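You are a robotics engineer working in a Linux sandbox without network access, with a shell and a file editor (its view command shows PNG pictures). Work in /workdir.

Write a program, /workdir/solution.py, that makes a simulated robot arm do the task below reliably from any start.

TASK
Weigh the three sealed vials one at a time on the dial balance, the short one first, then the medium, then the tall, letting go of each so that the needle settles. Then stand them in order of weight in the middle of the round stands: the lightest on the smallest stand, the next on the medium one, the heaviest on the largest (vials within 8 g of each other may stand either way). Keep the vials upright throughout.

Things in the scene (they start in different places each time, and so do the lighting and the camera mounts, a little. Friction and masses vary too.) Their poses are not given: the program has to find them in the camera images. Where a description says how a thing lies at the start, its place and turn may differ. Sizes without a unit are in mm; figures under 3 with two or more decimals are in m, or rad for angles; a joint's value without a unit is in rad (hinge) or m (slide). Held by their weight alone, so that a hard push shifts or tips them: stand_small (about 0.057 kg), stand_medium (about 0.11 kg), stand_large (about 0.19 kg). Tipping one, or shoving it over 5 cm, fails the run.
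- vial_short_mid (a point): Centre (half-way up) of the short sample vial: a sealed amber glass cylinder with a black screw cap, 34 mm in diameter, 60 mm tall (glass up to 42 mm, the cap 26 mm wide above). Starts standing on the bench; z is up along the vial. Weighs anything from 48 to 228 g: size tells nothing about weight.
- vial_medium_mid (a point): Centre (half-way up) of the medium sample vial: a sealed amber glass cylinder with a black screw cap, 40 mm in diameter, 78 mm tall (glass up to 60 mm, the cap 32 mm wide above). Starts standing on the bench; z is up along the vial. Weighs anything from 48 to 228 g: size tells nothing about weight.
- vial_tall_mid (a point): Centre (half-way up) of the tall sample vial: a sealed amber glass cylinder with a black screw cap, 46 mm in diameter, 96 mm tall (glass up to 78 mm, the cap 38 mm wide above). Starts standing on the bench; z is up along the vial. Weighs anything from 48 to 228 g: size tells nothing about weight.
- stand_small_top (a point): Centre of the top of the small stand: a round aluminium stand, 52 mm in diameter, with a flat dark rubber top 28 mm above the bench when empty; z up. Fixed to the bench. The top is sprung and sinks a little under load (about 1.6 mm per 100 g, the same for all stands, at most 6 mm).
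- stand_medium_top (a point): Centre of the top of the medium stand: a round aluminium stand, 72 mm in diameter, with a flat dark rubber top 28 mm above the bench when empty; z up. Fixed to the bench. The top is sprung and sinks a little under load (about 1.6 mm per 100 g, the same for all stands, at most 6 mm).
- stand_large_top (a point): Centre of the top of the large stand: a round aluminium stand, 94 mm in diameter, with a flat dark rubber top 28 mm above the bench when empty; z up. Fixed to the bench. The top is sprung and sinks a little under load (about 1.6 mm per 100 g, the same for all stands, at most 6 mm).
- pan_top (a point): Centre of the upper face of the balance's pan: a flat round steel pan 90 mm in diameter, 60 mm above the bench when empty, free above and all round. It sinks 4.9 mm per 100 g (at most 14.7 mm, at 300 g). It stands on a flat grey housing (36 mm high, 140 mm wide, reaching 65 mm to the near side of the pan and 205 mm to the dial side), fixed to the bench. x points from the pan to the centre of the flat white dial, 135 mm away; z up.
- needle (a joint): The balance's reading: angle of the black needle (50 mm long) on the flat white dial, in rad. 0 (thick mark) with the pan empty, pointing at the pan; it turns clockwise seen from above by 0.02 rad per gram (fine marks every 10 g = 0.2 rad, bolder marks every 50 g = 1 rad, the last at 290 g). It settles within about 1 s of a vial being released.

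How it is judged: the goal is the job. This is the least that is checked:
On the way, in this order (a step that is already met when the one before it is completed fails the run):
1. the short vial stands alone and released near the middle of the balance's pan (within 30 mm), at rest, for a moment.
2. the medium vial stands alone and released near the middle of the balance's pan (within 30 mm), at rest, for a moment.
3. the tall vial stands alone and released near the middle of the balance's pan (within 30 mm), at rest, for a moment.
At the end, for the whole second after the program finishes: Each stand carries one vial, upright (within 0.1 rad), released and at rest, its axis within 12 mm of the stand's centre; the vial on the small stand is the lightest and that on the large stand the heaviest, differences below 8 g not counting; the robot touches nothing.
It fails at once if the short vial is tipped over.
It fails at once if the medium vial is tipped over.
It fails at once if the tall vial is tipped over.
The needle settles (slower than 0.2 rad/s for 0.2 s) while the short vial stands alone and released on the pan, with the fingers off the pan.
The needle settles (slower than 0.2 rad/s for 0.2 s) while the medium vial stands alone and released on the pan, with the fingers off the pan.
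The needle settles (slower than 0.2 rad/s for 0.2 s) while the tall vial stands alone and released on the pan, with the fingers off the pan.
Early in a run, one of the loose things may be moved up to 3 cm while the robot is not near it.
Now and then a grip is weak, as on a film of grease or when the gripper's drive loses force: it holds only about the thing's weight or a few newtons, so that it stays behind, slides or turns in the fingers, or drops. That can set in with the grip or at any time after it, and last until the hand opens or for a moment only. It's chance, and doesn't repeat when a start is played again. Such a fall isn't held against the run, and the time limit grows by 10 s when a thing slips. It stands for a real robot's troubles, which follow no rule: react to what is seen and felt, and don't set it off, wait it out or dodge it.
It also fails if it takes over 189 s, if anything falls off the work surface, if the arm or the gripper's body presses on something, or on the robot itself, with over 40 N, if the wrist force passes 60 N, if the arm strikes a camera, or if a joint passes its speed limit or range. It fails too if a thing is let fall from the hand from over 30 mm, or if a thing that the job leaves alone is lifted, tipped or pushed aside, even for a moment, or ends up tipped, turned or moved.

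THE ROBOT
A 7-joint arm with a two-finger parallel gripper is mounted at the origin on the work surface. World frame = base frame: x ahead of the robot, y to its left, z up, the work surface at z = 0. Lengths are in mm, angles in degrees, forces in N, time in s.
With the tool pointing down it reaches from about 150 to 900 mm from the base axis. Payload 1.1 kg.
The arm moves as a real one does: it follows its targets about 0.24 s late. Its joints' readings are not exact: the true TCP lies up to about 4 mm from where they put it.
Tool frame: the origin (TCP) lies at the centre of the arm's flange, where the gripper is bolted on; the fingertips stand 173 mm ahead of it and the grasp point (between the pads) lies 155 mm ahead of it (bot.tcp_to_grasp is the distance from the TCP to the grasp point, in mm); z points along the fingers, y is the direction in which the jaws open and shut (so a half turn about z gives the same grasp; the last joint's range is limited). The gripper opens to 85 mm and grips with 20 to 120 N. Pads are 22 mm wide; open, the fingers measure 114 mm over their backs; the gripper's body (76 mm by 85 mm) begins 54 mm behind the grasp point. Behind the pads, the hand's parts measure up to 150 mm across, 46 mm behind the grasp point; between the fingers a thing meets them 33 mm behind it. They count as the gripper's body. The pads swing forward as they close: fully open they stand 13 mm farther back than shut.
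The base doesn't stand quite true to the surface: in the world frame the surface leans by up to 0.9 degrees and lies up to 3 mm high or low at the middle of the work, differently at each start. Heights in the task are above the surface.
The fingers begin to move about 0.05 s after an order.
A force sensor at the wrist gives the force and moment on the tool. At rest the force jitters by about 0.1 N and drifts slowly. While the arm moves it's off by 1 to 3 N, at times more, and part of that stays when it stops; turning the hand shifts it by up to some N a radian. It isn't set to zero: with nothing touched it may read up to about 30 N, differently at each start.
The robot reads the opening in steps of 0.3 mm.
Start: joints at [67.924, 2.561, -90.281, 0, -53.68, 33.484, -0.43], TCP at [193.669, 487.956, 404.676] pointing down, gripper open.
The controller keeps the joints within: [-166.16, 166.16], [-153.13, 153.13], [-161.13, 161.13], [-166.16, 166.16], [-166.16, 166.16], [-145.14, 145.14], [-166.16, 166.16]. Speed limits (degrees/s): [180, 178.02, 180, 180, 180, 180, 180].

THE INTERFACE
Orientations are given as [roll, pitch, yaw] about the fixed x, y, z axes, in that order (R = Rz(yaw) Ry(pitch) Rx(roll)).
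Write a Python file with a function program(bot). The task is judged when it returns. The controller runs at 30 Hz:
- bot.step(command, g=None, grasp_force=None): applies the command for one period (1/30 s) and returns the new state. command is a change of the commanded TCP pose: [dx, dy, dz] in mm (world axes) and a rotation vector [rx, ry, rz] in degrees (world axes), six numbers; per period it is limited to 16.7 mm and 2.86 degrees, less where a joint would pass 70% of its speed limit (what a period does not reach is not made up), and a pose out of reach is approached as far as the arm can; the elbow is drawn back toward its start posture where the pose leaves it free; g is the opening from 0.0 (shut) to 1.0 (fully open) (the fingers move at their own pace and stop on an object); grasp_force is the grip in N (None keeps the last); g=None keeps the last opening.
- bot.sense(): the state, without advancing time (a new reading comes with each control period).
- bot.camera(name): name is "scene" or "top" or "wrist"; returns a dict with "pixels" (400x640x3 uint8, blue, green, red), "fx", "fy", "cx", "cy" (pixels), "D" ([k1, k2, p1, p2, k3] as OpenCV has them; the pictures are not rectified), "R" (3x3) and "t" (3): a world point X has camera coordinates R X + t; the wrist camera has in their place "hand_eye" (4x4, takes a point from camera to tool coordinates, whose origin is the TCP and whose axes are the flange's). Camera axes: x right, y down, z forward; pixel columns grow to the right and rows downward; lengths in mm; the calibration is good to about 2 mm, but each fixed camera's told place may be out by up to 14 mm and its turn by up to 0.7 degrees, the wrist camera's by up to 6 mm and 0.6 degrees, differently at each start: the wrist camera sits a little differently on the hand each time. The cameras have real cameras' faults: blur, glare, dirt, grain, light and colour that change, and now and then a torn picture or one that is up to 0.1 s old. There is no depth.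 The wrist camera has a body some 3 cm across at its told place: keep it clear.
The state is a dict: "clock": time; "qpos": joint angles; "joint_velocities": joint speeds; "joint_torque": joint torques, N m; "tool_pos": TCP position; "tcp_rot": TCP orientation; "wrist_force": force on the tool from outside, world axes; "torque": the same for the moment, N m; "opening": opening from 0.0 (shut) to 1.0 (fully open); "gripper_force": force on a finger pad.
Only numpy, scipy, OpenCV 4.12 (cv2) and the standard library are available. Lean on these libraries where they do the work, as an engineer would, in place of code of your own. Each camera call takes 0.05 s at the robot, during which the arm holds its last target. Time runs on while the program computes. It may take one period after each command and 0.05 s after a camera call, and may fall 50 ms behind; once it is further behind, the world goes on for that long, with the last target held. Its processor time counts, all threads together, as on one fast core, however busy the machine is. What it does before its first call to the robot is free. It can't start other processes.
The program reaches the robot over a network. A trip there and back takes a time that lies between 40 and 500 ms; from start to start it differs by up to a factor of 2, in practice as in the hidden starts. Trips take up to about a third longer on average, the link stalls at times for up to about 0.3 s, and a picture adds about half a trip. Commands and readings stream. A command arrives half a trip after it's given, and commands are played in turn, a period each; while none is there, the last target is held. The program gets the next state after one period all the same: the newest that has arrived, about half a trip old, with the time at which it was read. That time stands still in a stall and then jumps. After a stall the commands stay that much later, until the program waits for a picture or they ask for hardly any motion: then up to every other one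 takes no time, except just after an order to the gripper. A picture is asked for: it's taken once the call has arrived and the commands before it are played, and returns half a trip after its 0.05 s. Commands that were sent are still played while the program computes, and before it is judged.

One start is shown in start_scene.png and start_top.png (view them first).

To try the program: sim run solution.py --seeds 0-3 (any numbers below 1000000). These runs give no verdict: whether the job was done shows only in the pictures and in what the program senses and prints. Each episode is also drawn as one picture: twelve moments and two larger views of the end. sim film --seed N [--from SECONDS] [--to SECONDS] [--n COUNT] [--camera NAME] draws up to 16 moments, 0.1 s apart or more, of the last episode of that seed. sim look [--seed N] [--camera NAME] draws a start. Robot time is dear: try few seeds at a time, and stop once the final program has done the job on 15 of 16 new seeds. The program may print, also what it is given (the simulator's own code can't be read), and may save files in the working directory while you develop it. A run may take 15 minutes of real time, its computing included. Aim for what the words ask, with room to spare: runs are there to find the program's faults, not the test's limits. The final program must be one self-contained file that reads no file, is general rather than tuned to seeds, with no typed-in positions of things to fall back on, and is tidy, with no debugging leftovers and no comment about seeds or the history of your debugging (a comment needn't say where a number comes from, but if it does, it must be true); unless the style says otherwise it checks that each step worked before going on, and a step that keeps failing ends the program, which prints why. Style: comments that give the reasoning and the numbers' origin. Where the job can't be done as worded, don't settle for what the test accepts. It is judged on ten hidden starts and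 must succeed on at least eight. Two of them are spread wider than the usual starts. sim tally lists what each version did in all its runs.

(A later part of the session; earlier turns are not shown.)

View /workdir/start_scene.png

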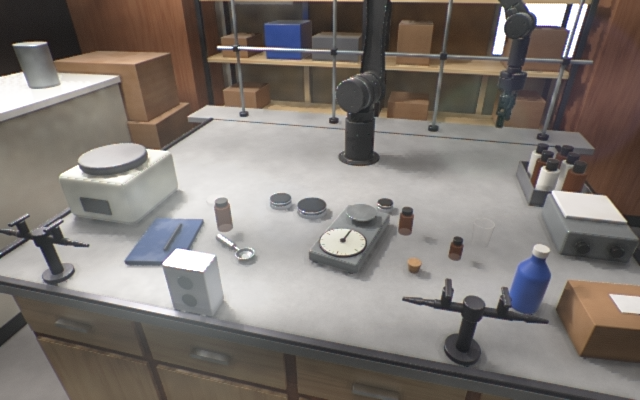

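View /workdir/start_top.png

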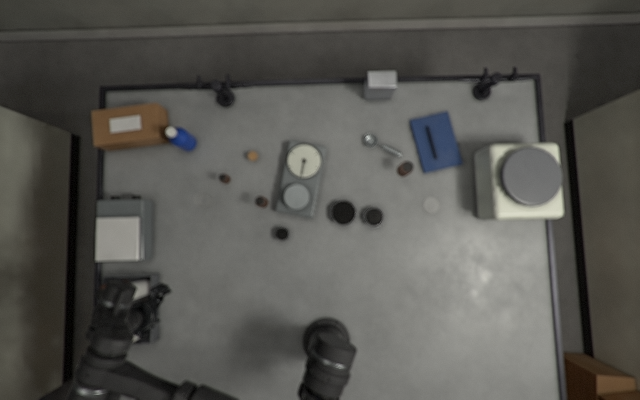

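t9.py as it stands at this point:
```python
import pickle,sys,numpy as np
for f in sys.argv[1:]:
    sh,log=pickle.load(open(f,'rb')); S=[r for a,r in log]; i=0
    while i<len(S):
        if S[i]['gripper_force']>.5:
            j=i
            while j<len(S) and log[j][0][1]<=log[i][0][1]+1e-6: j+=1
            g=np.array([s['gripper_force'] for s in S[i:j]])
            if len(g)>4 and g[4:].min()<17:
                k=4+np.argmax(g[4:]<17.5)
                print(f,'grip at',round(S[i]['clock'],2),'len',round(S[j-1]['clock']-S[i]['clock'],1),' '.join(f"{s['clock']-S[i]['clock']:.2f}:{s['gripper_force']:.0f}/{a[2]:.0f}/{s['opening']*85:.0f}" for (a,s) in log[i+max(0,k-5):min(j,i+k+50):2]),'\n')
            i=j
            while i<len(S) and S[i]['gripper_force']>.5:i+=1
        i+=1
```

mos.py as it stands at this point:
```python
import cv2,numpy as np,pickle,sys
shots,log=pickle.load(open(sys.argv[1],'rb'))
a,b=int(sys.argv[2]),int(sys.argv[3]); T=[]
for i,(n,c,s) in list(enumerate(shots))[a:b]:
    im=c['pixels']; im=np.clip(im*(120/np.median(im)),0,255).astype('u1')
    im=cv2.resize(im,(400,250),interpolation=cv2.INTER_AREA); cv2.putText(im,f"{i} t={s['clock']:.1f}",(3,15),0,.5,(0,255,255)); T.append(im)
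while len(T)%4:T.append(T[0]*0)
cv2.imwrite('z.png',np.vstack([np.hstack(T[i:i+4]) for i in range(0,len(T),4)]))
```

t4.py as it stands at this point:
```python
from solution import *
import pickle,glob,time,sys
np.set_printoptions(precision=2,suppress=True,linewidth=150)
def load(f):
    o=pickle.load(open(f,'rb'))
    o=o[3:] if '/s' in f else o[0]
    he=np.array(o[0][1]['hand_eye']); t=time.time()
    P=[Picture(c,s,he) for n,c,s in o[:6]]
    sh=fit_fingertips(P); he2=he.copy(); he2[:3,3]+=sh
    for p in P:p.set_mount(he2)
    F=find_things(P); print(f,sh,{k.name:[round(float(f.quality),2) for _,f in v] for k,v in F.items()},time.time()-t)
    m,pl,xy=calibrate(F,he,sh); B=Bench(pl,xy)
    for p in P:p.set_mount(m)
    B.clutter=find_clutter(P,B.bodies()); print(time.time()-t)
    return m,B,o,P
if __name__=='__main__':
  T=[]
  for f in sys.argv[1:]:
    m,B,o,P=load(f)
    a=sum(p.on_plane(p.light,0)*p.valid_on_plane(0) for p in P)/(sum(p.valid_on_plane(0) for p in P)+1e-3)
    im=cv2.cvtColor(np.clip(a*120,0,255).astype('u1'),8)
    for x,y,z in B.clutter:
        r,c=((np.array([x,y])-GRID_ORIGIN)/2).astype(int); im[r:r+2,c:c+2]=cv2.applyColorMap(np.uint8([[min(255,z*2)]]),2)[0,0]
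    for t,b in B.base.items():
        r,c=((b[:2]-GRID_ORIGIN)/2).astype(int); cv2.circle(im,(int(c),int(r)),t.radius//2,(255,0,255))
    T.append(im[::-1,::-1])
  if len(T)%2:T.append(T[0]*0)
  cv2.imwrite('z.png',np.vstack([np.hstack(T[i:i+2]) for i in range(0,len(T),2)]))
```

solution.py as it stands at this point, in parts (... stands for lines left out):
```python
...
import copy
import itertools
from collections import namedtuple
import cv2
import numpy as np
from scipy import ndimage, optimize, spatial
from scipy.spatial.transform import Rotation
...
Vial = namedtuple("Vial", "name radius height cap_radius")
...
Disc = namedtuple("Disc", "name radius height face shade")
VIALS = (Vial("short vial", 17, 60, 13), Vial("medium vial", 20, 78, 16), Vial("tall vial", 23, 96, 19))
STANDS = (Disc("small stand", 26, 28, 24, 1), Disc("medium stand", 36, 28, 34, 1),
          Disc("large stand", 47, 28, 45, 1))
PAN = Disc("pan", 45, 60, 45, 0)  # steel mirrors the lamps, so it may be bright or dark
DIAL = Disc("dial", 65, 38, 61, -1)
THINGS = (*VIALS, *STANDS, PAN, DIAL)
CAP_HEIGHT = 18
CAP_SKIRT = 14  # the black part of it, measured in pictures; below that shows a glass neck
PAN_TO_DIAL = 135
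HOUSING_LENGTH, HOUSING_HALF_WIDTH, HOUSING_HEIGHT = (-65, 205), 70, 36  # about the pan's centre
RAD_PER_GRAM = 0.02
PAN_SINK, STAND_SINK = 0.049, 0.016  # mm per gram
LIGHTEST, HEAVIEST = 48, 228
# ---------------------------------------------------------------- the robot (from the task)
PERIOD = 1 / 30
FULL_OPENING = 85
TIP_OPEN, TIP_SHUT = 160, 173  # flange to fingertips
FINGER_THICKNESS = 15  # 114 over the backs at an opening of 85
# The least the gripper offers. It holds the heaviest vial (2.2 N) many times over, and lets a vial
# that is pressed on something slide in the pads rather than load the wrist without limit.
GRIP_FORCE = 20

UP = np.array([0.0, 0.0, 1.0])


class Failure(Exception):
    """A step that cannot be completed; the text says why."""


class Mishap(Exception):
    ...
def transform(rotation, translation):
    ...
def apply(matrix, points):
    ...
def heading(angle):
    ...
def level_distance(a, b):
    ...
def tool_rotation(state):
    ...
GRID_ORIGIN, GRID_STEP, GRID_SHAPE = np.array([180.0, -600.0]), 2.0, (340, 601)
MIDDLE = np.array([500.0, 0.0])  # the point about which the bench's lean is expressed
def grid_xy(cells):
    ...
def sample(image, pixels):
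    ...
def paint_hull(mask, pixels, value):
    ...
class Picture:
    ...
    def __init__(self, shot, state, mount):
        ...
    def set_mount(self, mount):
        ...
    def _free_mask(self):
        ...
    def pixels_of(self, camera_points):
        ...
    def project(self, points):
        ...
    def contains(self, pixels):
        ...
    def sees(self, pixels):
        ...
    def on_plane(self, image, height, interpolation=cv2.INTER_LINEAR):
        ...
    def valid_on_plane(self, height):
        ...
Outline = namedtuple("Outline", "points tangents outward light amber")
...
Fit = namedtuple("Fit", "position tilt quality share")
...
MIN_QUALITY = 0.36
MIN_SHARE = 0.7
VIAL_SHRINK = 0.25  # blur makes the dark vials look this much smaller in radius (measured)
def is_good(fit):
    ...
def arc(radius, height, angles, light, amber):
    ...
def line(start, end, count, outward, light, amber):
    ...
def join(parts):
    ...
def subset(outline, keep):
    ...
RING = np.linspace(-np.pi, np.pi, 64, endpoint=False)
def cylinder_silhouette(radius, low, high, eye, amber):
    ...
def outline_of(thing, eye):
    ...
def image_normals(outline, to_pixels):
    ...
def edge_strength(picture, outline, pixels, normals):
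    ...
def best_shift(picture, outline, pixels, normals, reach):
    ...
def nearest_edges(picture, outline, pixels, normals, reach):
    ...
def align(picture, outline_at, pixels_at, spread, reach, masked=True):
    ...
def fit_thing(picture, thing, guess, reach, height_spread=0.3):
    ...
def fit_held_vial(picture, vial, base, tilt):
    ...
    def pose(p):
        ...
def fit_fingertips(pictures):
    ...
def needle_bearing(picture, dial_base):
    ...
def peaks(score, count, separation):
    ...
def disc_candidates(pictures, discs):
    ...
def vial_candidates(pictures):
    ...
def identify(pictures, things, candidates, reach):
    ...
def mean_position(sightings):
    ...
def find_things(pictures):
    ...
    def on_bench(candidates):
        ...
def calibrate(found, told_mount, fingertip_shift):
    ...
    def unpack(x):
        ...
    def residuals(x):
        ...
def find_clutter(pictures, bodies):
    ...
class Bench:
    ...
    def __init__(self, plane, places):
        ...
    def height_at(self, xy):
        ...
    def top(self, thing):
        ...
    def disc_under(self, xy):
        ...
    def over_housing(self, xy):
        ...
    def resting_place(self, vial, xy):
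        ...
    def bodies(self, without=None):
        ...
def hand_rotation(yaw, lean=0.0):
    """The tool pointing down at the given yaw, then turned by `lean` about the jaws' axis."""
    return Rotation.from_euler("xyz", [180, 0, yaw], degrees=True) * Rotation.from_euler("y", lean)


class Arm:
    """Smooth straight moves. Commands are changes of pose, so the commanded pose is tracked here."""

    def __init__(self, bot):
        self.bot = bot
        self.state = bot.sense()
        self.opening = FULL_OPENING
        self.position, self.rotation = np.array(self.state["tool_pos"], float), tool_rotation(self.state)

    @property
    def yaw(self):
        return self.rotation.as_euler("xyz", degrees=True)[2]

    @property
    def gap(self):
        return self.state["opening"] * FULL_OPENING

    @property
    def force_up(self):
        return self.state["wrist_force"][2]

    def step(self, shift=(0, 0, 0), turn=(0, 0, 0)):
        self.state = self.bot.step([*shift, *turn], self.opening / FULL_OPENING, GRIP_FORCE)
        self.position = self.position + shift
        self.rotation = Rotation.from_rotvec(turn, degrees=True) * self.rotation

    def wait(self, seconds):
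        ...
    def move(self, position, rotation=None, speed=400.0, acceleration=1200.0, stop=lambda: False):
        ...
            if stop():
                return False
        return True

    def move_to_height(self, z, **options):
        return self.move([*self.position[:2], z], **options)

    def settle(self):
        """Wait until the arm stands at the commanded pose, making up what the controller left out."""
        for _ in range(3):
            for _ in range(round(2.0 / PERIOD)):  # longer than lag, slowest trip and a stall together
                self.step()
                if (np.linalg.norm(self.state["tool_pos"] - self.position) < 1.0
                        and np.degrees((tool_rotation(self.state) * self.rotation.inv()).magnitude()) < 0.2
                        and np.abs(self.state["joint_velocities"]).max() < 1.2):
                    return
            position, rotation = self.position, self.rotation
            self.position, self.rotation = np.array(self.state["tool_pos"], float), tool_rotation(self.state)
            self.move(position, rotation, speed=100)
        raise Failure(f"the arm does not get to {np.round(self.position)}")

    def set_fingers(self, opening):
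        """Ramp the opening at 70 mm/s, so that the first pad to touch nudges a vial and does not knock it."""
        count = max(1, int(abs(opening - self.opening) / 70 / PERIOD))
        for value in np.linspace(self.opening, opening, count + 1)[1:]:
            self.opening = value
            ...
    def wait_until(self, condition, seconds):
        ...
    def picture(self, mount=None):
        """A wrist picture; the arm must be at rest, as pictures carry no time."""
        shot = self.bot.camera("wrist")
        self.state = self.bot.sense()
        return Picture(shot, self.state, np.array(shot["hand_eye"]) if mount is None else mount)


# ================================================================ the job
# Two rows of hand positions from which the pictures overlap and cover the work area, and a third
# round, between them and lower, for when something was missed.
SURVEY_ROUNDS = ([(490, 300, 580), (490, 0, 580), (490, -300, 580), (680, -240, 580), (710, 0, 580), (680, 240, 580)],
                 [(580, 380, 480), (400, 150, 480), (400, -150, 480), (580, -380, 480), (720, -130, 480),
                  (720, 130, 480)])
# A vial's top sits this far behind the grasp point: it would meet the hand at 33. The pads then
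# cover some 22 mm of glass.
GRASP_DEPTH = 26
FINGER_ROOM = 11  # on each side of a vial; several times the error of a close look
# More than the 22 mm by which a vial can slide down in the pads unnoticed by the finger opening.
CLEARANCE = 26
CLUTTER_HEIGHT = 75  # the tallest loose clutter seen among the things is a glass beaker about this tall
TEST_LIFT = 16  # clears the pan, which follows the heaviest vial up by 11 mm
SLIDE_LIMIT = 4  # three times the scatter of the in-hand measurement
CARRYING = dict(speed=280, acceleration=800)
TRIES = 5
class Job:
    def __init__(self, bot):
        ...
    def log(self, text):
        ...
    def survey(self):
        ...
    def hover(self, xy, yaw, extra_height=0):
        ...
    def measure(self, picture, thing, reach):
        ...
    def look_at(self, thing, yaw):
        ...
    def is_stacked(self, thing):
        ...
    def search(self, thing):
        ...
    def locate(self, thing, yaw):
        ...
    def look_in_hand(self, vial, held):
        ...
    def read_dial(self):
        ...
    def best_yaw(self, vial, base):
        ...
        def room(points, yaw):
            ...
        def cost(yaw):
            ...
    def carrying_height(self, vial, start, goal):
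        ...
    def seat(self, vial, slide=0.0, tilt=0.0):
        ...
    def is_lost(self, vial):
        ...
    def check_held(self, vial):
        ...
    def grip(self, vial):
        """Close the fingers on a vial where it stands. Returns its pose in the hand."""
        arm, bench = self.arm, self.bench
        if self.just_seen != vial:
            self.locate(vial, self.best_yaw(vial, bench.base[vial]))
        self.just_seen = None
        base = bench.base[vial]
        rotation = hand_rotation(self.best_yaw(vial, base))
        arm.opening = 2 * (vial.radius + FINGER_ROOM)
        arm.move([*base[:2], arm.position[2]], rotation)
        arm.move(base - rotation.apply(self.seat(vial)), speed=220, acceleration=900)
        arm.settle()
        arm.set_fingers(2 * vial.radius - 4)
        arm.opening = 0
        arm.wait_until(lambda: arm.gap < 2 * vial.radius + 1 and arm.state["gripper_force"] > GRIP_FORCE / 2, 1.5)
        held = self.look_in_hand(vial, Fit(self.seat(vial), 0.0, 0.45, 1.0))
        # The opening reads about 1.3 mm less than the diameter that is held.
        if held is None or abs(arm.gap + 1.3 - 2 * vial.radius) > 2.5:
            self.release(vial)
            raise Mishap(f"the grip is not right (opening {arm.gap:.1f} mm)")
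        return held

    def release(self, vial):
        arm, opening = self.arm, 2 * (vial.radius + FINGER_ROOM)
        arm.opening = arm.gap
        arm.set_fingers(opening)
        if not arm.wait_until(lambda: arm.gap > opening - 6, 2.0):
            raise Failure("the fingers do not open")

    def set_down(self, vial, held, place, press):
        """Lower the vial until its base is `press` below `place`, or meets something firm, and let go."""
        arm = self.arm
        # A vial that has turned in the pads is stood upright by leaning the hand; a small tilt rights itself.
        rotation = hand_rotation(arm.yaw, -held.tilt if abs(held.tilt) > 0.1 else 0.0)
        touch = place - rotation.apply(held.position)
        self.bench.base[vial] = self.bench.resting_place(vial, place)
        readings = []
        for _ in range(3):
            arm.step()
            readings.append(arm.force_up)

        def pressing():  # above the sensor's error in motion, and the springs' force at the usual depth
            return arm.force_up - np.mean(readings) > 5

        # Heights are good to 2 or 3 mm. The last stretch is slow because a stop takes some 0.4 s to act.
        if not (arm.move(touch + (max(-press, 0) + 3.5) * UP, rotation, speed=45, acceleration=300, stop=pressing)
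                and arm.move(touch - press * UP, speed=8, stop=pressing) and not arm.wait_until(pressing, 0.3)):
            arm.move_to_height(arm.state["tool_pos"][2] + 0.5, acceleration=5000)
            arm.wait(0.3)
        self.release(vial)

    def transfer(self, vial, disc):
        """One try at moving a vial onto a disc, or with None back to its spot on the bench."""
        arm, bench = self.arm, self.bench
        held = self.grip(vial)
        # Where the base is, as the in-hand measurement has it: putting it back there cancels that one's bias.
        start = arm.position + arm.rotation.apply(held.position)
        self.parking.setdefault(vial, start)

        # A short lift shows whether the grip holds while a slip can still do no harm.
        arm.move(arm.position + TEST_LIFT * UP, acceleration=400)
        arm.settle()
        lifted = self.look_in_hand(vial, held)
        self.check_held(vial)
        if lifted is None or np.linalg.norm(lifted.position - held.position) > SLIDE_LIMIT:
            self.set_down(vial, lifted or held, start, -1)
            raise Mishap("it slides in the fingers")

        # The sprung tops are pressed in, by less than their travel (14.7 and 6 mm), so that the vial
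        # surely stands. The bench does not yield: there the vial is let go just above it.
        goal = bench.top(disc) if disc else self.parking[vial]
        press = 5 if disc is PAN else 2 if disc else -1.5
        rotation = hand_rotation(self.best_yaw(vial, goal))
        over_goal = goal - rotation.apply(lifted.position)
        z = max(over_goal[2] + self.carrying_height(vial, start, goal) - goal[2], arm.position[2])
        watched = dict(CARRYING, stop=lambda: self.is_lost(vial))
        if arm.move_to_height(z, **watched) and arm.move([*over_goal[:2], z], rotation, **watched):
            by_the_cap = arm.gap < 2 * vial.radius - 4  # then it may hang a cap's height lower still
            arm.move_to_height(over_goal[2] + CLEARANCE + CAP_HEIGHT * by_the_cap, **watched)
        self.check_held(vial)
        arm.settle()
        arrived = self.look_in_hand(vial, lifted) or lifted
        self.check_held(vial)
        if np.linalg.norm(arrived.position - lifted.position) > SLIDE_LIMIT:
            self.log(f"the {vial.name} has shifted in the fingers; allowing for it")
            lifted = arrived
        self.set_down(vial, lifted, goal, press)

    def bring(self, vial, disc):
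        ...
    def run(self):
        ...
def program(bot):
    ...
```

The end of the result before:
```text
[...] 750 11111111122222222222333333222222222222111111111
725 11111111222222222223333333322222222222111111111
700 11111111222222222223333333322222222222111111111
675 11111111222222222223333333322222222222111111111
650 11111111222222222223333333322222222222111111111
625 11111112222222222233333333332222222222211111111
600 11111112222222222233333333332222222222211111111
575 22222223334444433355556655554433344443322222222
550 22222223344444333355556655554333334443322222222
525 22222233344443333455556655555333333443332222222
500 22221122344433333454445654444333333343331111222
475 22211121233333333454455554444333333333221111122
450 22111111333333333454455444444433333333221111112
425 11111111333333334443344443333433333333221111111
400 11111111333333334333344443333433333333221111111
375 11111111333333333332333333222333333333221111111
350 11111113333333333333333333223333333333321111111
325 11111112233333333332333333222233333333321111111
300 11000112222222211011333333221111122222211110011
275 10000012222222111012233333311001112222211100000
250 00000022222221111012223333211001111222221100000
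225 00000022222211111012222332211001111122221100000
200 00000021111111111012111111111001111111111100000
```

```bash
cd /workdir; python3 - <<'E'
s=open('solution.py').read()
def rep(a,b):
    global s
    assert s.count(a)==1,a
    s=s.replace(a,b)
rep('''GRIP_FORCE = 20
''','''GRIP_FORCE = 20
FULL_FORCE = 120
''')
rep('''        self.opening = FULL_OPENING
        self.position,''','''        self.opening, self.grip_force = FULL_OPENING, GRIP_FORCE
        self.position,''')
rep("self.opening / FULL_OPENING, GRIP_FORCE)","self.opening / FULL_OPENING, self.grip_force)")
rep('''    @property
    def force_up(self):''','''    @property
    def grip_is_weak(self):
        return self.state["gripper_force"] < 0.8 * GRIP_FORCE  # a sound grip reads within a tenth of its order

    @property
    def force_up(self):''')
rep('''    def settle(self):''','''    def back_off(self):
        """Take back the motion that was ordered but not yet made, after meeting something below."""
        self.move_to_height(self.state["tool_pos"][2] + 0.5, acceleration=5000)
        self.wait(0.3)

    def settle(self):''')
a=s.index('SURVEY_ROUNDS = ('); b=s.index("# A vial's top sits")
s=s[:a]+'''SURVEY_ROUNDS = (
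    [(460, 320, 590), (460, 0, 590), (460, -320, 590), (670, -260, 590), (730, 0, 590), (670, 260, 590)],
    [(700, 150, 500), (480, 430, 500), (370, 170, 500), (370, -170, 500), (480, -430, 500), (700, -150, 500)])
'''+s[b:]
rep('''# Two rows of hand positions from which the pictures overlap and cover the work area, and a third
# round, between them and lower, for when something was missed.''','''# Two rows of hand positions from which the pictures overlap and cover the work area; and a second
# round, between them and lower, for when something was missed.''')
a=s.index('        arm.set_fingers(2 * vial.radius - 4)'); b=s.index('    def release(')
s=s[:a]+'''        for _ in range(3):
            arm.set_fingers(2 * vial.radius - 4)
            arm.opening = 0
            arm.wait_until(lambda: arm.gap < 2 * vial.radius + 1 and not arm.grip_is_weak, 0.8)
            # The quality given here is the least that a held vial usually scores.
            held = self.look_in_hand(vial, Fit(self.seat(vial), 0.0, 0.45, 1.0))
            gap, weak = arm.gap, arm.grip_is_weak
            fits = held is not None and abs(gap + 1 - 2 * vial.radius) < 2.5  # the opening reads 1 mm low
            if fits and not weak:
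                return held
            self.release(vial)
            if not fits:
                raise Mishap(f"the fingers did not close on it as they should (opening {gap:.1f} mm)")
            self.log(f"the grip on the {vial.name} feels weak; gripping again")
        raise Mishap("the grip stays weak")

'''+s[b:]
rep('''        arm.opening = arm.gap
''','''        arm.opening, arm.grip_force = arm.gap, GRIP_FORCE
''')
a=s.index('        # Heights are good to 2 or 3 mm.'); b=s.index('    def transfer(')
s=s[:a]+'''        # A stop takes some 0.4 s to act, so go slowly wherever the vial may touch: on the last
        # stretch (heights are good to 2 or 3 mm), and once it may have slid down ahead of the hand.
        arm.move(touch + (max(-press, 0) + 3.5) * UP, rotation, speed=45, acceleration=300,
                 stop=lambda: pressing() or arm.grip_is_weak)
        if pressing():
            arm.back_off()
        if not arm.move(touch - press * UP, rotation, speed=8, stop=pressing) or arm.wait_until(pressing, 0.3):
            arm.back_off()
        self.release(vial)

'''+s[b:]
rep('''        self.bench.base[vial] = self.bench.resting_place(vial, place)
''','''        self.bench.base[vial] = self.bench.resting_place(vial, place)
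        arm.grip_force = GRIP_FORCE
''')
rep('''        if lifted is None or np.linalg.norm(lifted.position - held.position) > SLIDE_LIMIT:
            self.set_down(vial, lifted or held, start, -1)
            raise Mishap("it slides in the fingers")''','''        if lifted is None or arm.grip_is_weak or np.linalg.norm(lifted.position - held.position) > SLIDE_LIMIT:
            self.set_down(vial, lifted or held, start, -1)
            raise Mishap("the grip does not hold firmly")''')
rep('''        watched = dict(CARRYING, stop=lambda: self.is_lost(vial))
''','''
        def watch():
            if arm.grip_is_weak:  # there is nowhere to put it down on the way, so hold on as hard as possible
                arm.grip_force = FULL_FORCE
            return self.is_lost(vial)

        watched = dict(CARRYING, stop=watch)
''')
open('solution.py','w').write(s)
E
cat > exp.py <<'E'
_rel=Job.release
def rel(s,v):
    a=s.arm
    if a.grip_is_weak and a.opening==0 and a.gap>20:
        f=a.state['gripper_force']; a.grip_force=120; L=[]
        for i in range(14): a.step(); L.append(round(a.state['gripper_force']))
        s.log(f'   squeeze test {f:.1f} -> {L}')
    _rel(s,v)
Job.release=rel
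E
cat > exp2.py <<'E'
_sv=Job.survey
def sv(s):
    _sv(s); s.bench.base[VIALS[0]][:2]+=[60,-50]; s.bench.base[STANDS[1]][:2]+=[-25,15]; s.bench.base[VIALS[1]][:2]+=[-20,22]
Job.survey=sv
E
cat solution.py wrap.py exp.py > dev.py; cat dev.py exp2.py > dev2.py; sim run dev2.py --seeds 11;  sim run dev.py --seeds 12-15
```

```text
seed 11: ran (164.56 s, 23.75 s of it while the program computed)
  peaks (forces smoothed over 0.04 s; joint_speed as a share of its limit): {'wrist_N': 30.58, 'joint_speed': 0.36}
  printed:
     13.1 s  found short vial (545, -199), medium vial (476, 198), tall vial (436, -375), small stand (464, -283), medium stand (501, 375), large stand (359, 238), dial (695, 43), pan (566, 82)
     18.3 s     measure short vial False 36 [0. 0. 0.]
     18.9 s     measure short vial False 36 [0. 0. 0.]
     20.1 s     measure short vial False 36 [0. 0. 0.]
     22.0 s     measure short vial False 36 [0. 0. 0.]
     41.0 s  the short vial stands on the pan, 0.8 mm from its middle
     44.1 s  the short vial weighs 86 g
     47.0 s     hand short vial (array([0.  , 0.04, 2.64]), array([0.  , 0.54])) gap 33.2
     58.4 s     measure medium vial True 36 [ 20.26 -21.21  -0.21]
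     63.0 s  medium vial: it slipped out of the fingers
     77.3 s  the medium vial stands on the pan, 1.2 mm from its middle
     81.1 s  the medium vial weighs 209 g
     83.9 s     hand medium vial (array([-1.5 ,  0.01,  2.23]), array([0.  , 0.63])) gap 39.0
    109.9 s  the tall vial stands on the pan, 0.7 mm from its middle
    112.7 s  the tall vial weighs 88 g
    115.1 s     measure medium stand True 36 [ 24.86 -14.19  -0.27]
    129.4 s  the tall vial stands on the medium stand, 1.2 mm from its middle
    144.3 s  the medium vial stands on the large stand, 0.5 mm from its middle
    160.6 s  the short vial stands on the small stand, 0.9 mm from its middle
    160.6 s  done
    data/r21874_28547.pkl
seed 11 drawn, picture: /workdir/pics/film_12_11.png
1 run
seed 12: ran (143.47 s, 11.79 s of it while the program computed)
  peaks (forces smoothed over 0.04 s; joint_speed as a share of its limit): {'wrist_N': 9.57, 'joint_speed': 0.31}
  printed:
     14.2 s  found short vial (510, -203), medium vial (614, 319), tall vial (418, 209), small stand (300, -368), medium stand (492, 232), large stand (522, -306), dial (605, 45), pan (474, 71)
     22.1 s     squeeze test 10.0 -> [5, 5, 5, 5, 5, 4, 4, 4, 4, 4, 4, 4, 4, 4]
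     22.6 s  the grip on the short vial feels weak; gripping again
     31.6 s  the short vial stands on the pan, 1.7 mm from its middle
     34.7 s  the short vial weighs 218 g
     37.6 s     hand short vial (array([-1.75,  0.28,  2.03]), array([-0.  ,  0.62])) gap 33.2
     60.4 s  the medium vial stands on the pan, 1.3 mm from its middle
     63.2 s  the medium vial weighs 72 g
     87.5 s  the tall vial stands on the pan, 0.6 mm from its middle
     90.8 s  the tall vial weighs 155 g
    104.2 s  the tall vial stands on the medium stand, 0.5 mm from its middle
    125.2 s  the medium vial stands on the small stand, 0.3 mm from its middle
    140.9 s  the short vial stands on the large stand, 0.9 mm from its middle
    140.9 s  done
    data/r22546_32687.pkl
seed 13: ran (109.92 s, 16.47 s of it while the program computed)
  peaks (forces smoothed over 0.04 s; joint_speed as a share of its limit): {'wrist_N': 9.22, 'joint_speed': 0.43}
  printed:
     14.0 s  found short vial (526, 420), medium vial (445, 154), tall vial (513, 71), small stand (343, -418), medium stand (662, -232), large stand (500, -283), dial (692, -94), pan (560, -74)
     21.5 s     hand short vial (array([-1.82,  0.37,  1.8 ]), array([0.  , 0.57])) gap 33.2
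     31.5 s  the short vial stands on the pan, 1.0 mm from its middle
     34.3 s  the short vial weighs 107 g
     60.4 s  the medium vial stands on the pan, 0.8 mm from its middle
     64.8 s  the medium vial weighs 62 g
     88.0 s     measure tall vial False 36 [0. 0. 0.]
     88.4 s     measure tall vial False 36 [0. 0. 0.]
     90.6 s     measure tall vial False 36 [0. 0. 0.]
     95.8 s     measure tall vial False 36 [0. 0. 0.]
    103.5 s     measure tall vial False 36 [0. 0. 0.]
    104.1 s     measure tall vial False 36 [0. 0. 0.]
    105.9 s     measure tall vial False 36 [0. 0. 0.]
    107.6 s     measure tall vial False 36 [0. 0. 0.]
    Stopped: the tall vial is not seen standing near [559. -75.]
    data/r22276_32688.pkl
seed 14: ran (153.78 s, 15.32 s of it while the program computed)
  peaks (forces smoothed over 0.04 s; joint_speed as a share of its limit): {'wrist_N': 10.2, 'joint_speed': 0.39}
  printed:
     14.3 s  found short vial (541, 247), medium vial (635, 317), tall vial (362, -233), small stand (417, 305), medium stand (436, -350), large stand (459, -89), dial (657, 113), pan (526, 84)
     30.4 s  the short vial stands on the pan, 0.4 mm from its middle
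     34.5 s  the short vial weighs 78 g
     56.6 s     hand medium vial (array([-1.68,  0.06,  5.93]), array([-0.01,  0.65])) gap 39.0
     56.6 s  the medium vial has shifted in the fingers; allowing for it
     60.5 s  the medium vial stands on the pan, 1.5 mm from its middle
     63.6 s  the medium vial weighs 196 g
     81.7 s     squeeze test 8.3 -> [6, 6, 5, 5, 5, 5, 5, 5, 5, 5, 5, 5, 5, 5]
     82.2 s  the grip on the tall vial feels weak; gripping again
     92.1 s  the tall vial stands on the pan, 1.0 mm from its middle
     94.5 s  the tall vial weighs 179 g
    112.8 s  the tall vial stands on the medium stand, 0.3 mm from its middle
    133.6 s  the medium vial stands on the large stand, 0.5 mm from its middle
    142.8 s     hand short vial (array([-1.8 ,  0.28,  3.31]), array([0.02, 0.62])) gap 33.2
    150.9 s  the short vial stands on the small stand, 1.9 mm from its middle
    150.9 s  done
    data/r22545_32691.pkl
seed 15: ran (137.52 s, 9.71 s of it while the program computed)
  peaks (forces smoothed over 0.04 s; joint_speed as a share of its limit): {'wrist_N': 11.89, 'joint_speed': 0.39}
  printed:
     13.6 s  found short vial (431, 112), medium vial (320, -354), tall vial (378, 420), small stand (528, -188), medium stand (534, 226), large stand (607, -368), dial (695, 33), pan (566, 70)
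     28.9 s  the short vial stands on the pan, 0.8 mm from its middle
     32.3 s  the short vial weighs 110 g
     35.4 s     hand short vial (array([-0.8 , -0.1 ,  2.66]), array([-0.02,  0.58])) gap 33.2
     39.6 s     hand short vial (array([-0.83, -0.15,  7.41]), array([-0.02,  0.66])) gap 32.9
     39.6 s  the short vial has shifted in the fingers; allowing for it
     57.5 s  the medium vial stands on the pan, 0.6 mm from its middle
     59.8 s  the medium vial weighs 132 g
     85.9 s  the tall vial stands on the pan, 0.8 mm from its middle
     88.4 s  the tall vial weighs 123 g
    102.8 s  the tall vial stands on the medium stand, 1.3 mm from its middle
    119.9 s  the medium vial stands on the large stand, 1.3 mm from its middle
    126.8 s     hand short vial (array([-0.54, -0.11,  2.9 ]), array([-0.01,  0.59])) gap 33.2
    135.1 s  the short vial stands on the small stand, 2.0 mm from its middle
    135.1 s  done
    data/r22301_32692.pkl
seed 12 drawn, picture: /workdir/pics/film_16_12.png
seed 13 drawn, picture: /workdir/pics/film_16_13.png
seed 14 drawn, picture: /workdir/pics/film_16_14.png
seed 15 drawn, picture: /workdir/pics/film_16_15.png
4 run
```

```bash
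cd /workdir; python3 t9.py data/r21874*.pkl data/r22*.pkl; python3 mos.py data/r22276_32688.pkl 28 48; sim film --seed 11 --from 61.5 --to 64.5 --n 16; uptime
```

View /workdir/z.png

```text
data/r21874_28547.pkl grip at 46.77 len 6.6 5.88:21/20/33 5.95:21/20/33 6.02:21/20/33 6.08:8/20/33 6.15:25/20/33 6.22:25/20/33 6.29:26/20/33 6.34:26/20/33 6.41:26/20/33 6.49:26/20/33 6.53:26/20/33 6.61:26/20/33 

data/r21874_28547.pkl grip at 61.18 len 1.8 1.53:20/20/39 1.59:20/20/38 1.66:20/20/37 1.73:20/20/31 1.79:0/20/28 

data/r22545_32691.pkl grip at 80.98 len 0.7 0.00:20/20/45 0.33:6/120/46 0.39:5/120/46 0.44:5/120/46 0.54:5/120/46 0.59:5/120/46 0.67:5/120/46 0.73:5/120/46 

data/r22546_32687.pkl grip at 21.42 len 0.7 0.00:6/20/33 0.30:5/120/34 0.37:5/120/34 0.43:5/120/34 0.50:4/120/34 0.57:4/120/34 0.62:4/120/34 0.70:4/120/34 

data/r22546_32687.pkl grip at 96.24 len 6.2 0.00:21/20/45 0.28:9/20/45 0.35:8/20/45 0.42:8/20/45 0.48:8/20/45 0.55:8/20/45 0.60:8/20/45 0.68:8/20/45 0.75:27/20/45 0.82:27/20/45 0.88:27/20/45 0.95:27/20/45 1.02:27/20/45 1.30:27/20/45 1.37:27/20/45 1.44:27/20/45 1.50:27/20/45 1.56:27/20/45 1.64:27/20/45 1.71:27/20/45 1.77:27/20/45 1.83:27/20/45 1.91:27/20/45 1.98:27/20/45 2.04:27/20/45 2.11:27/20/45 2.18:27/20/45 

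picture: /workdir/pics/part_0_11.png
 08:03:45 up  1:02,  0 users,  load average: 3.27, 3.61, 2.96
```

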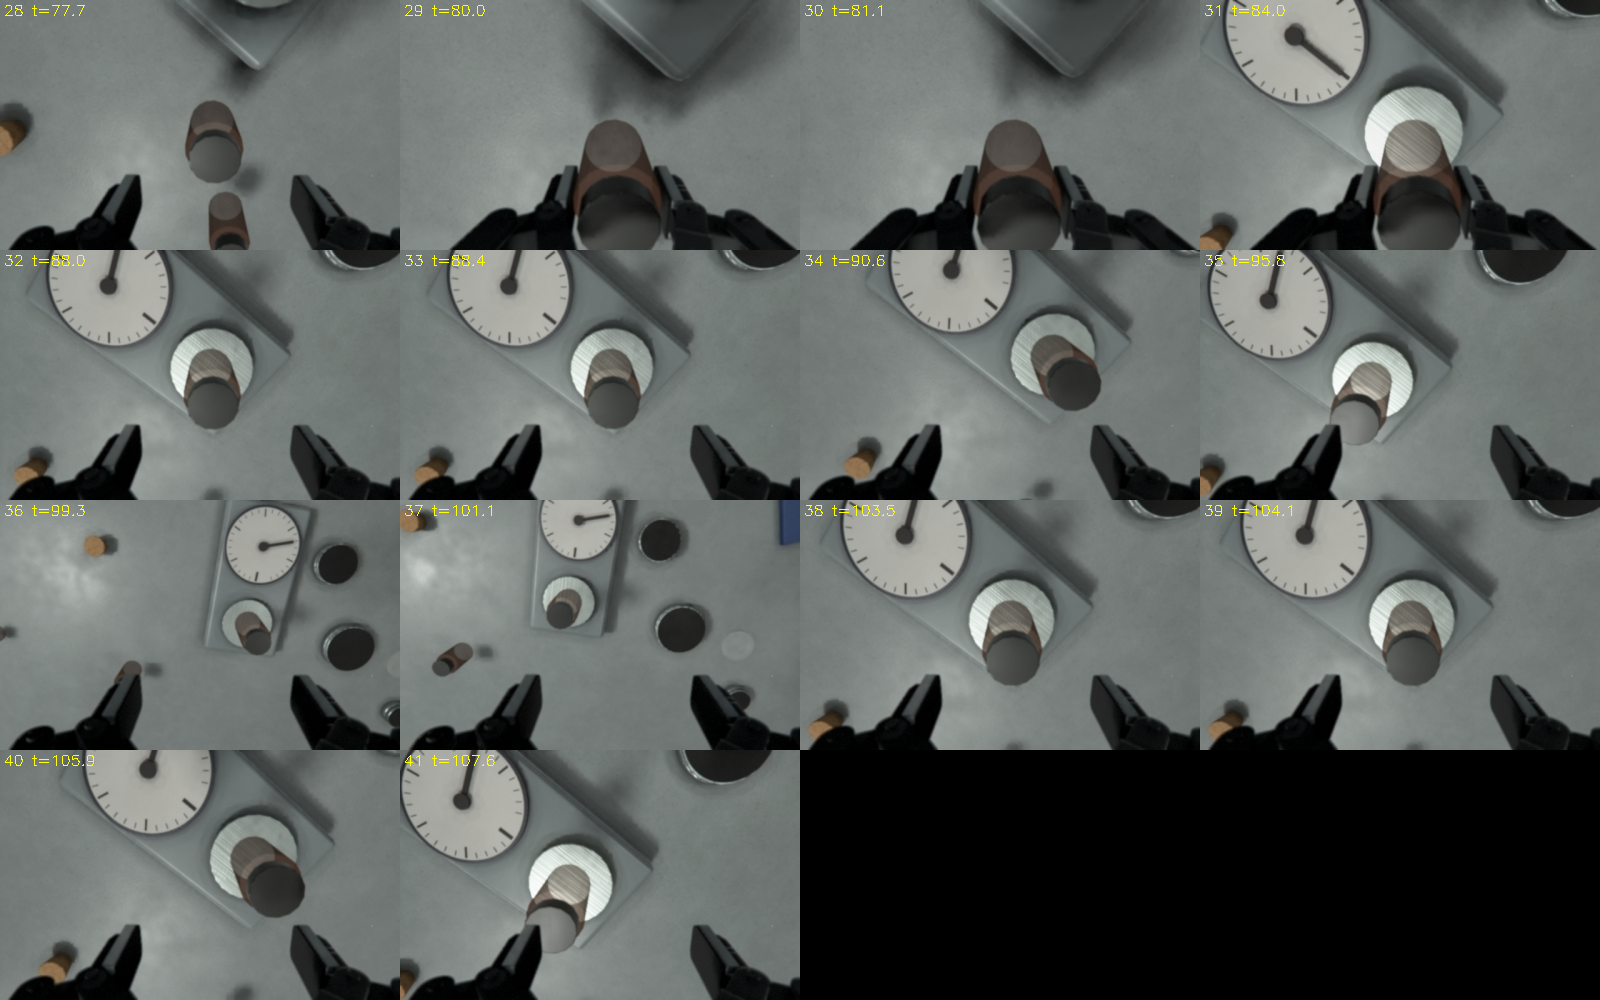

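View /workdir/pics/part_0_11.png

```bash
cd /workdir; cat > t11.py <<'E'
from t4 import *
m,B,o,P=load('data/r22276_32688.pkl'); v=VIALS[2]; R=[]
print(B.plane)
for i in (32,34,35):
    p=Picture(o[i][1],o[i][2],m); g=B.resting_place(v,B.base[PAN])
    for r in (36,6):
        t=time.time(); f=fit_thing(p,v,g,r,3); print(r,f.position-g,f[2:],time.time()-t)
    f2=fit_thing(p,v,B.resting_place(v,f.position),6); print(f2.position-g,f2[2:])
    im=o[i][1]['pixels']; im=cv2.resize(im[120:320,240:440],None,fx=2.5,fy=2.5)
    for ff,c in((f,(0,255,0)),(f2,(0,0,255))):
      for q in p.project(outline_of(v,p.camera[:3,3]-ff.position).points+ff.position): cv2.circle(im,tuple(int(a) for a in (q-[240,120]+.5)*2.5),1,c,-1)
    R.append(np.vstack([im,cv2.cvtColor(cv2.resize(np.clip(p.amber[120:320,240:440]*400+80,0,255).astype('u1'),None,fx=2.5,fy=2.5),8)]))
cv2.imwrite('z.png',np.hstack(R))
sh,log=pickle.load(open('data/r21874_28547.pkl','rb'))
for a,s in log:
    if 61<s['clock']<63.3: print(round(s['clock'],2),s['tool_pos'],s['wrist_force'],round(s['opening']*85,1),round(s['gripper_force']))
E
python3 t11.py
```

View /workdir/z.png

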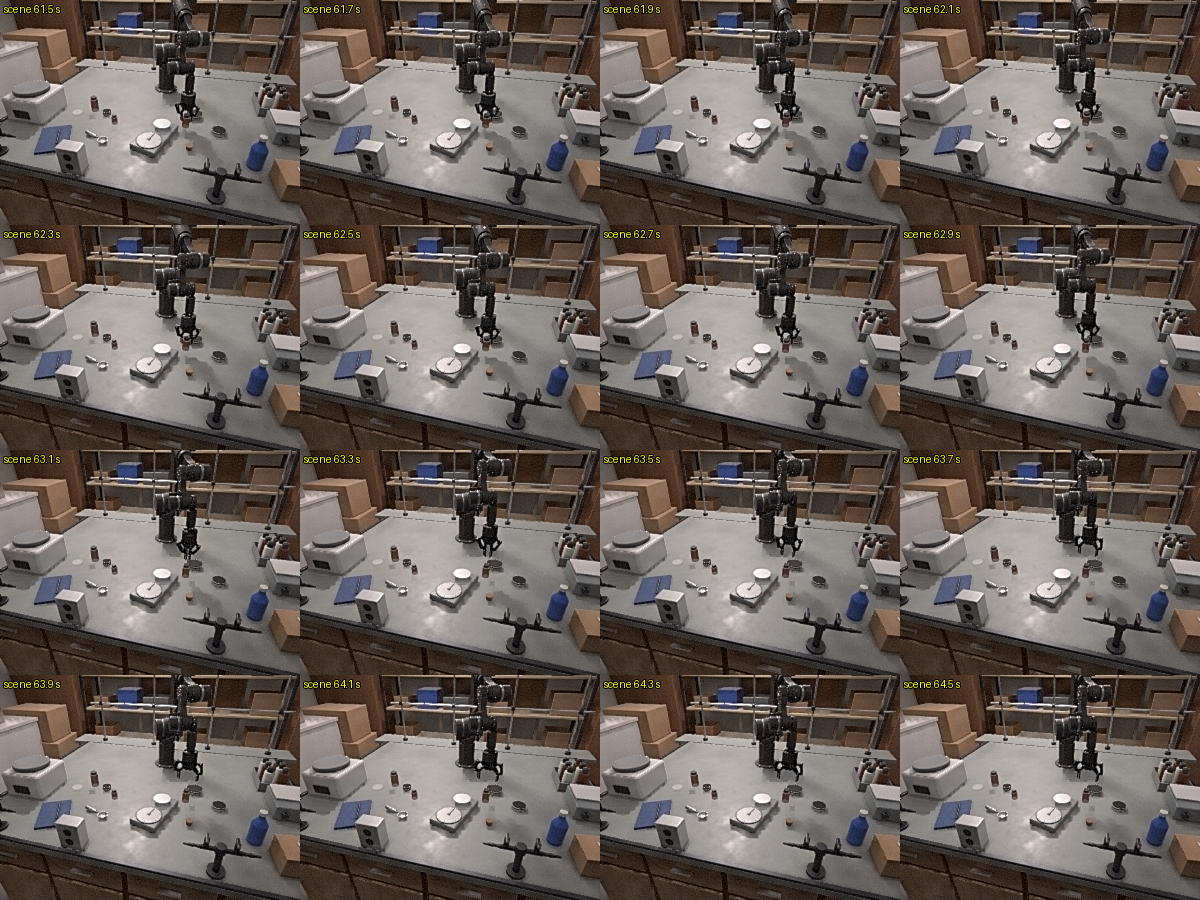

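```text
data/r22276_32688.pkl [ 1.45 -3.34  3.48] {'short vial': [0.52, 0.62, 0.64], 'medium vial': [0.72, 0.68, 0.63, 0.72], 'tall vial': [0.7, 0.69, 0.69, 0.72, 0.78], 'small stand': [0.76, 0.86], 'medium stand': [0.71, 0.79], 'large stand': [0.83, 0.81, 0.82], 'dial': [0.91, 0.94], 'pan': [0.82, 0.92, 0.89, 0.84, 0.81]} 5.175770998001099
5.386742830276489
[-1.49 -0.    0.  ]
36 [-0.11  0.38 -6.57] (np.float64(0.5912562263057679), np.float64(1.0)) 48.67510414123535
6 [-0.11  0.38 -6.57] (np.float64(0.5912562263057679), np.float64(1.0)) 0.007396697998046875
[ 1.34 -1.23 -0.23] (np.float64(0.3153462214068138), np.float64(1.0))
36 [-0.83 -0.25 -7.35] (np.float64(0.6375529709541432), np.float64(1.0)) 8.488127946853638
6 [-0.83 -0.25 -7.35] (np.float64(0.6375529709541432), np.float64(1.0)) 0.03564023971557617
[ 2.04 -0.66 -0.16] (np.float64(0.3126491204179127), np.float64(1.0))
36 [ 0.43  1.38 -7.19] (np.float64(0.5693300477538715), np.float64(0.9022556390977443)) 0.0804300308227539
6 [ 0.43  1.38 -7.19] (np.float64(0.5693300477538715), np.float64(0.9022556390977443)) 0.012282371520996094
[ 1.94 -2.12 -0.21] (np.float64(0.3589563003906808), np.float64(0.8931297709923665))
61.01 [476.41 198.57 201.98] [-4.96  3.05 -2.89] 52.1 0
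61.04 [476.4  198.57 201.97] [-4.84  3.27 -2.79] 49.9 0
61.08 [476.4  198.56 201.96] [-4.89  3.29 -2.95] 46.5 0
61.11 [476.4  198.56 201.96] [-4.8   3.24 -2.79] 45.1 0
61.15 [476.39 198.56 201.95] [-4.78  3.25 -2.85] 41.8 0
61.18 [476.39 198.55 201.95] [-5.03  2.04  1.67] 39.6 5
61.22 [476.5  198.61 202.03] [-5.42  2.95  6.89] 39.3 21
61.44 [476.51 198.61 202.05] [-5.96  2.91  5.01] 39.3 21
61.46 [476.51 198.61 202.05] [-5.87  2.81  5.06] 39.3 21
61.5 [476.51 198.61 202.05] [-5.89  2.88  4.92] 39.3 21
61.54 [476.51 198.61 202.05] [-5.74  2.96  5.03] 39.3 21
61.58 [476.51 198.61 202.05] [-5.99  2.86  4.98] 39.3 21
61.61 [476.5  198.61 202.05] [-5.85  2.9   4.87] 39.3 21
61.64 [476.51 198.61 202.05] [-5.95  2.82  4.96] 39.3 21
61.67 [476.51 198.61 202.05] [-5.92  2.87  4.97] 39.3 21
61.71 [476.51 198.61 202.05] [-5.82  2.84  5.  ] 39.3 21
61.73 [476.51 198.61 202.05] [-5.79  2.92  4.94] 39.3 21
61.77 [476.47 198.59 202.11] [-5.3   2.78 -2.65] 39.3 20
61.81 [476.36 198.55 202.42] [-4.77  3.79 -4.7 ] 39.3 20
61.84 [475.88 198.35 203.06] [-4.41  4.06 -4.76] 39.3 20
61.88 [475.19 198.07 204.04] [-5.05  3.09 -5.61] 39.3 20
61.91 [474.67 197.86 205.39] [-4.52  2.64 -5.5 ] 39.3 20
61.94 [474.52 197.8  207.06] [-4.83  2.7  -5.28] 39.3 20
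61.97 [474.64 197.85 208.42] [-4.49  2.53 -5.21] 39.3 20
62.0 [474.98 197.98 210.23] [-4.74  2.37 -5.21] 39.3 20
62.03 [475.37 198.14 211.89] [-4.59  3.35 -3.94] 39.3 20
62.08 [475.78 198.31 213.6 ] [-4.82  2.73 -4.42] 39.3 20
62.11 [476.   198.4  214.65] [-5.56  2.99 -4.78] 39.3 20
62.12 [476.07 198.43 215.07] [-5.07  3.15 -4.48] 39.3 20
62.17 [476.19 198.48 215.99] [-4.96  3.24 -4.69] 39.3 20
62.2 [476.21 198.49 216.3 ] [-5.09  3.1  -4.46] 39.3 20
62.44 [476.29 198.52 217.48] [-4.91  3.1  -4.88] 39.3 20
62.48 [476.31 198.53 217.57] [-4.97  3.1  -4.64] 39.0 20
62.5 [476.34 198.53 217.63] [-4.89  2.93 -4.76] 39.0 20
62.54 [476.38 198.55 217.73] [-4.9   3.29 -4.85] 39.0 20
62.58 [476.4  198.56 217.79] [-5.02  3.36 -4.72] 38.7 20
62.61 [476.44 198.57 217.89] [-4.94  3.27 -4.69] 38.7 20
62.65 [476.4  198.56 218.12] [-4.57  3.55 -5.14] 38.7 20
62.68 [476.32 198.53 218.54] [-4.1   3.66 -4.89] 38.7 20
62.72 [476.21 198.48 219.33] [-4.8   3.38 -4.7 ] 38.7 20
62.75 [476.11 198.44 220.61] [-4.87  3.6  -5.57] 38.5 20
62.77 [476.05 198.42 221.97] [-4.46  3.62 -5.43] 38.5 20
62.8 [476.01 198.4  223.71] [-3.98  4.05 -4.68] 38.2 20
62.84 [476.   198.4  227.54] [-4.69  3.78 -5.49] 37.3 20
62.88 [476.11 198.44 232.69] [-4.98  3.7  -5.64] 30.9 17
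62.92 [476.19 198.47 237.66] [-5.4   2.67 -5.7 ] 30.7 20
62.94 [476.26 198.5  241.86] [-5.29  2.86 -4.98] 30.4 20
62.98 [476.41 198.56 248.01] [-6.25  2.64 -2.77] 28.1 0
63.01 [476.68 198.67 254.66] [-7.14  2.81 -3.63] 22.9 0
63.05 [477.07 198.83 263.21] [-5.86  2.38 -2.6 ] 16.2 0
63.08 [477.33 198.93 269.88] [-5.45  2.44 -2.76] 10.9 0
63.11 [477.46 198.98 274.62] [-5.45  1.95 -2.49] 6.7 0
63.15 [477.56 199.03 281.83] [-5.25  2.37 -2.28] 0.8 0
63.17 [477.57 199.03 285.66] [-5.36  2.6  -1.83] 0.8 0
63.22 [477.54 199.02 291.02] [-6.32  2.16 -2.11] 6.1 0
63.24 [477.53 199.   293.51] [-5.93  1.92 -2.98] 9.8 0
63.28 [477.49 198.99 296.3 ] [-5.02  3.02 -2.92] 15.9 0
```

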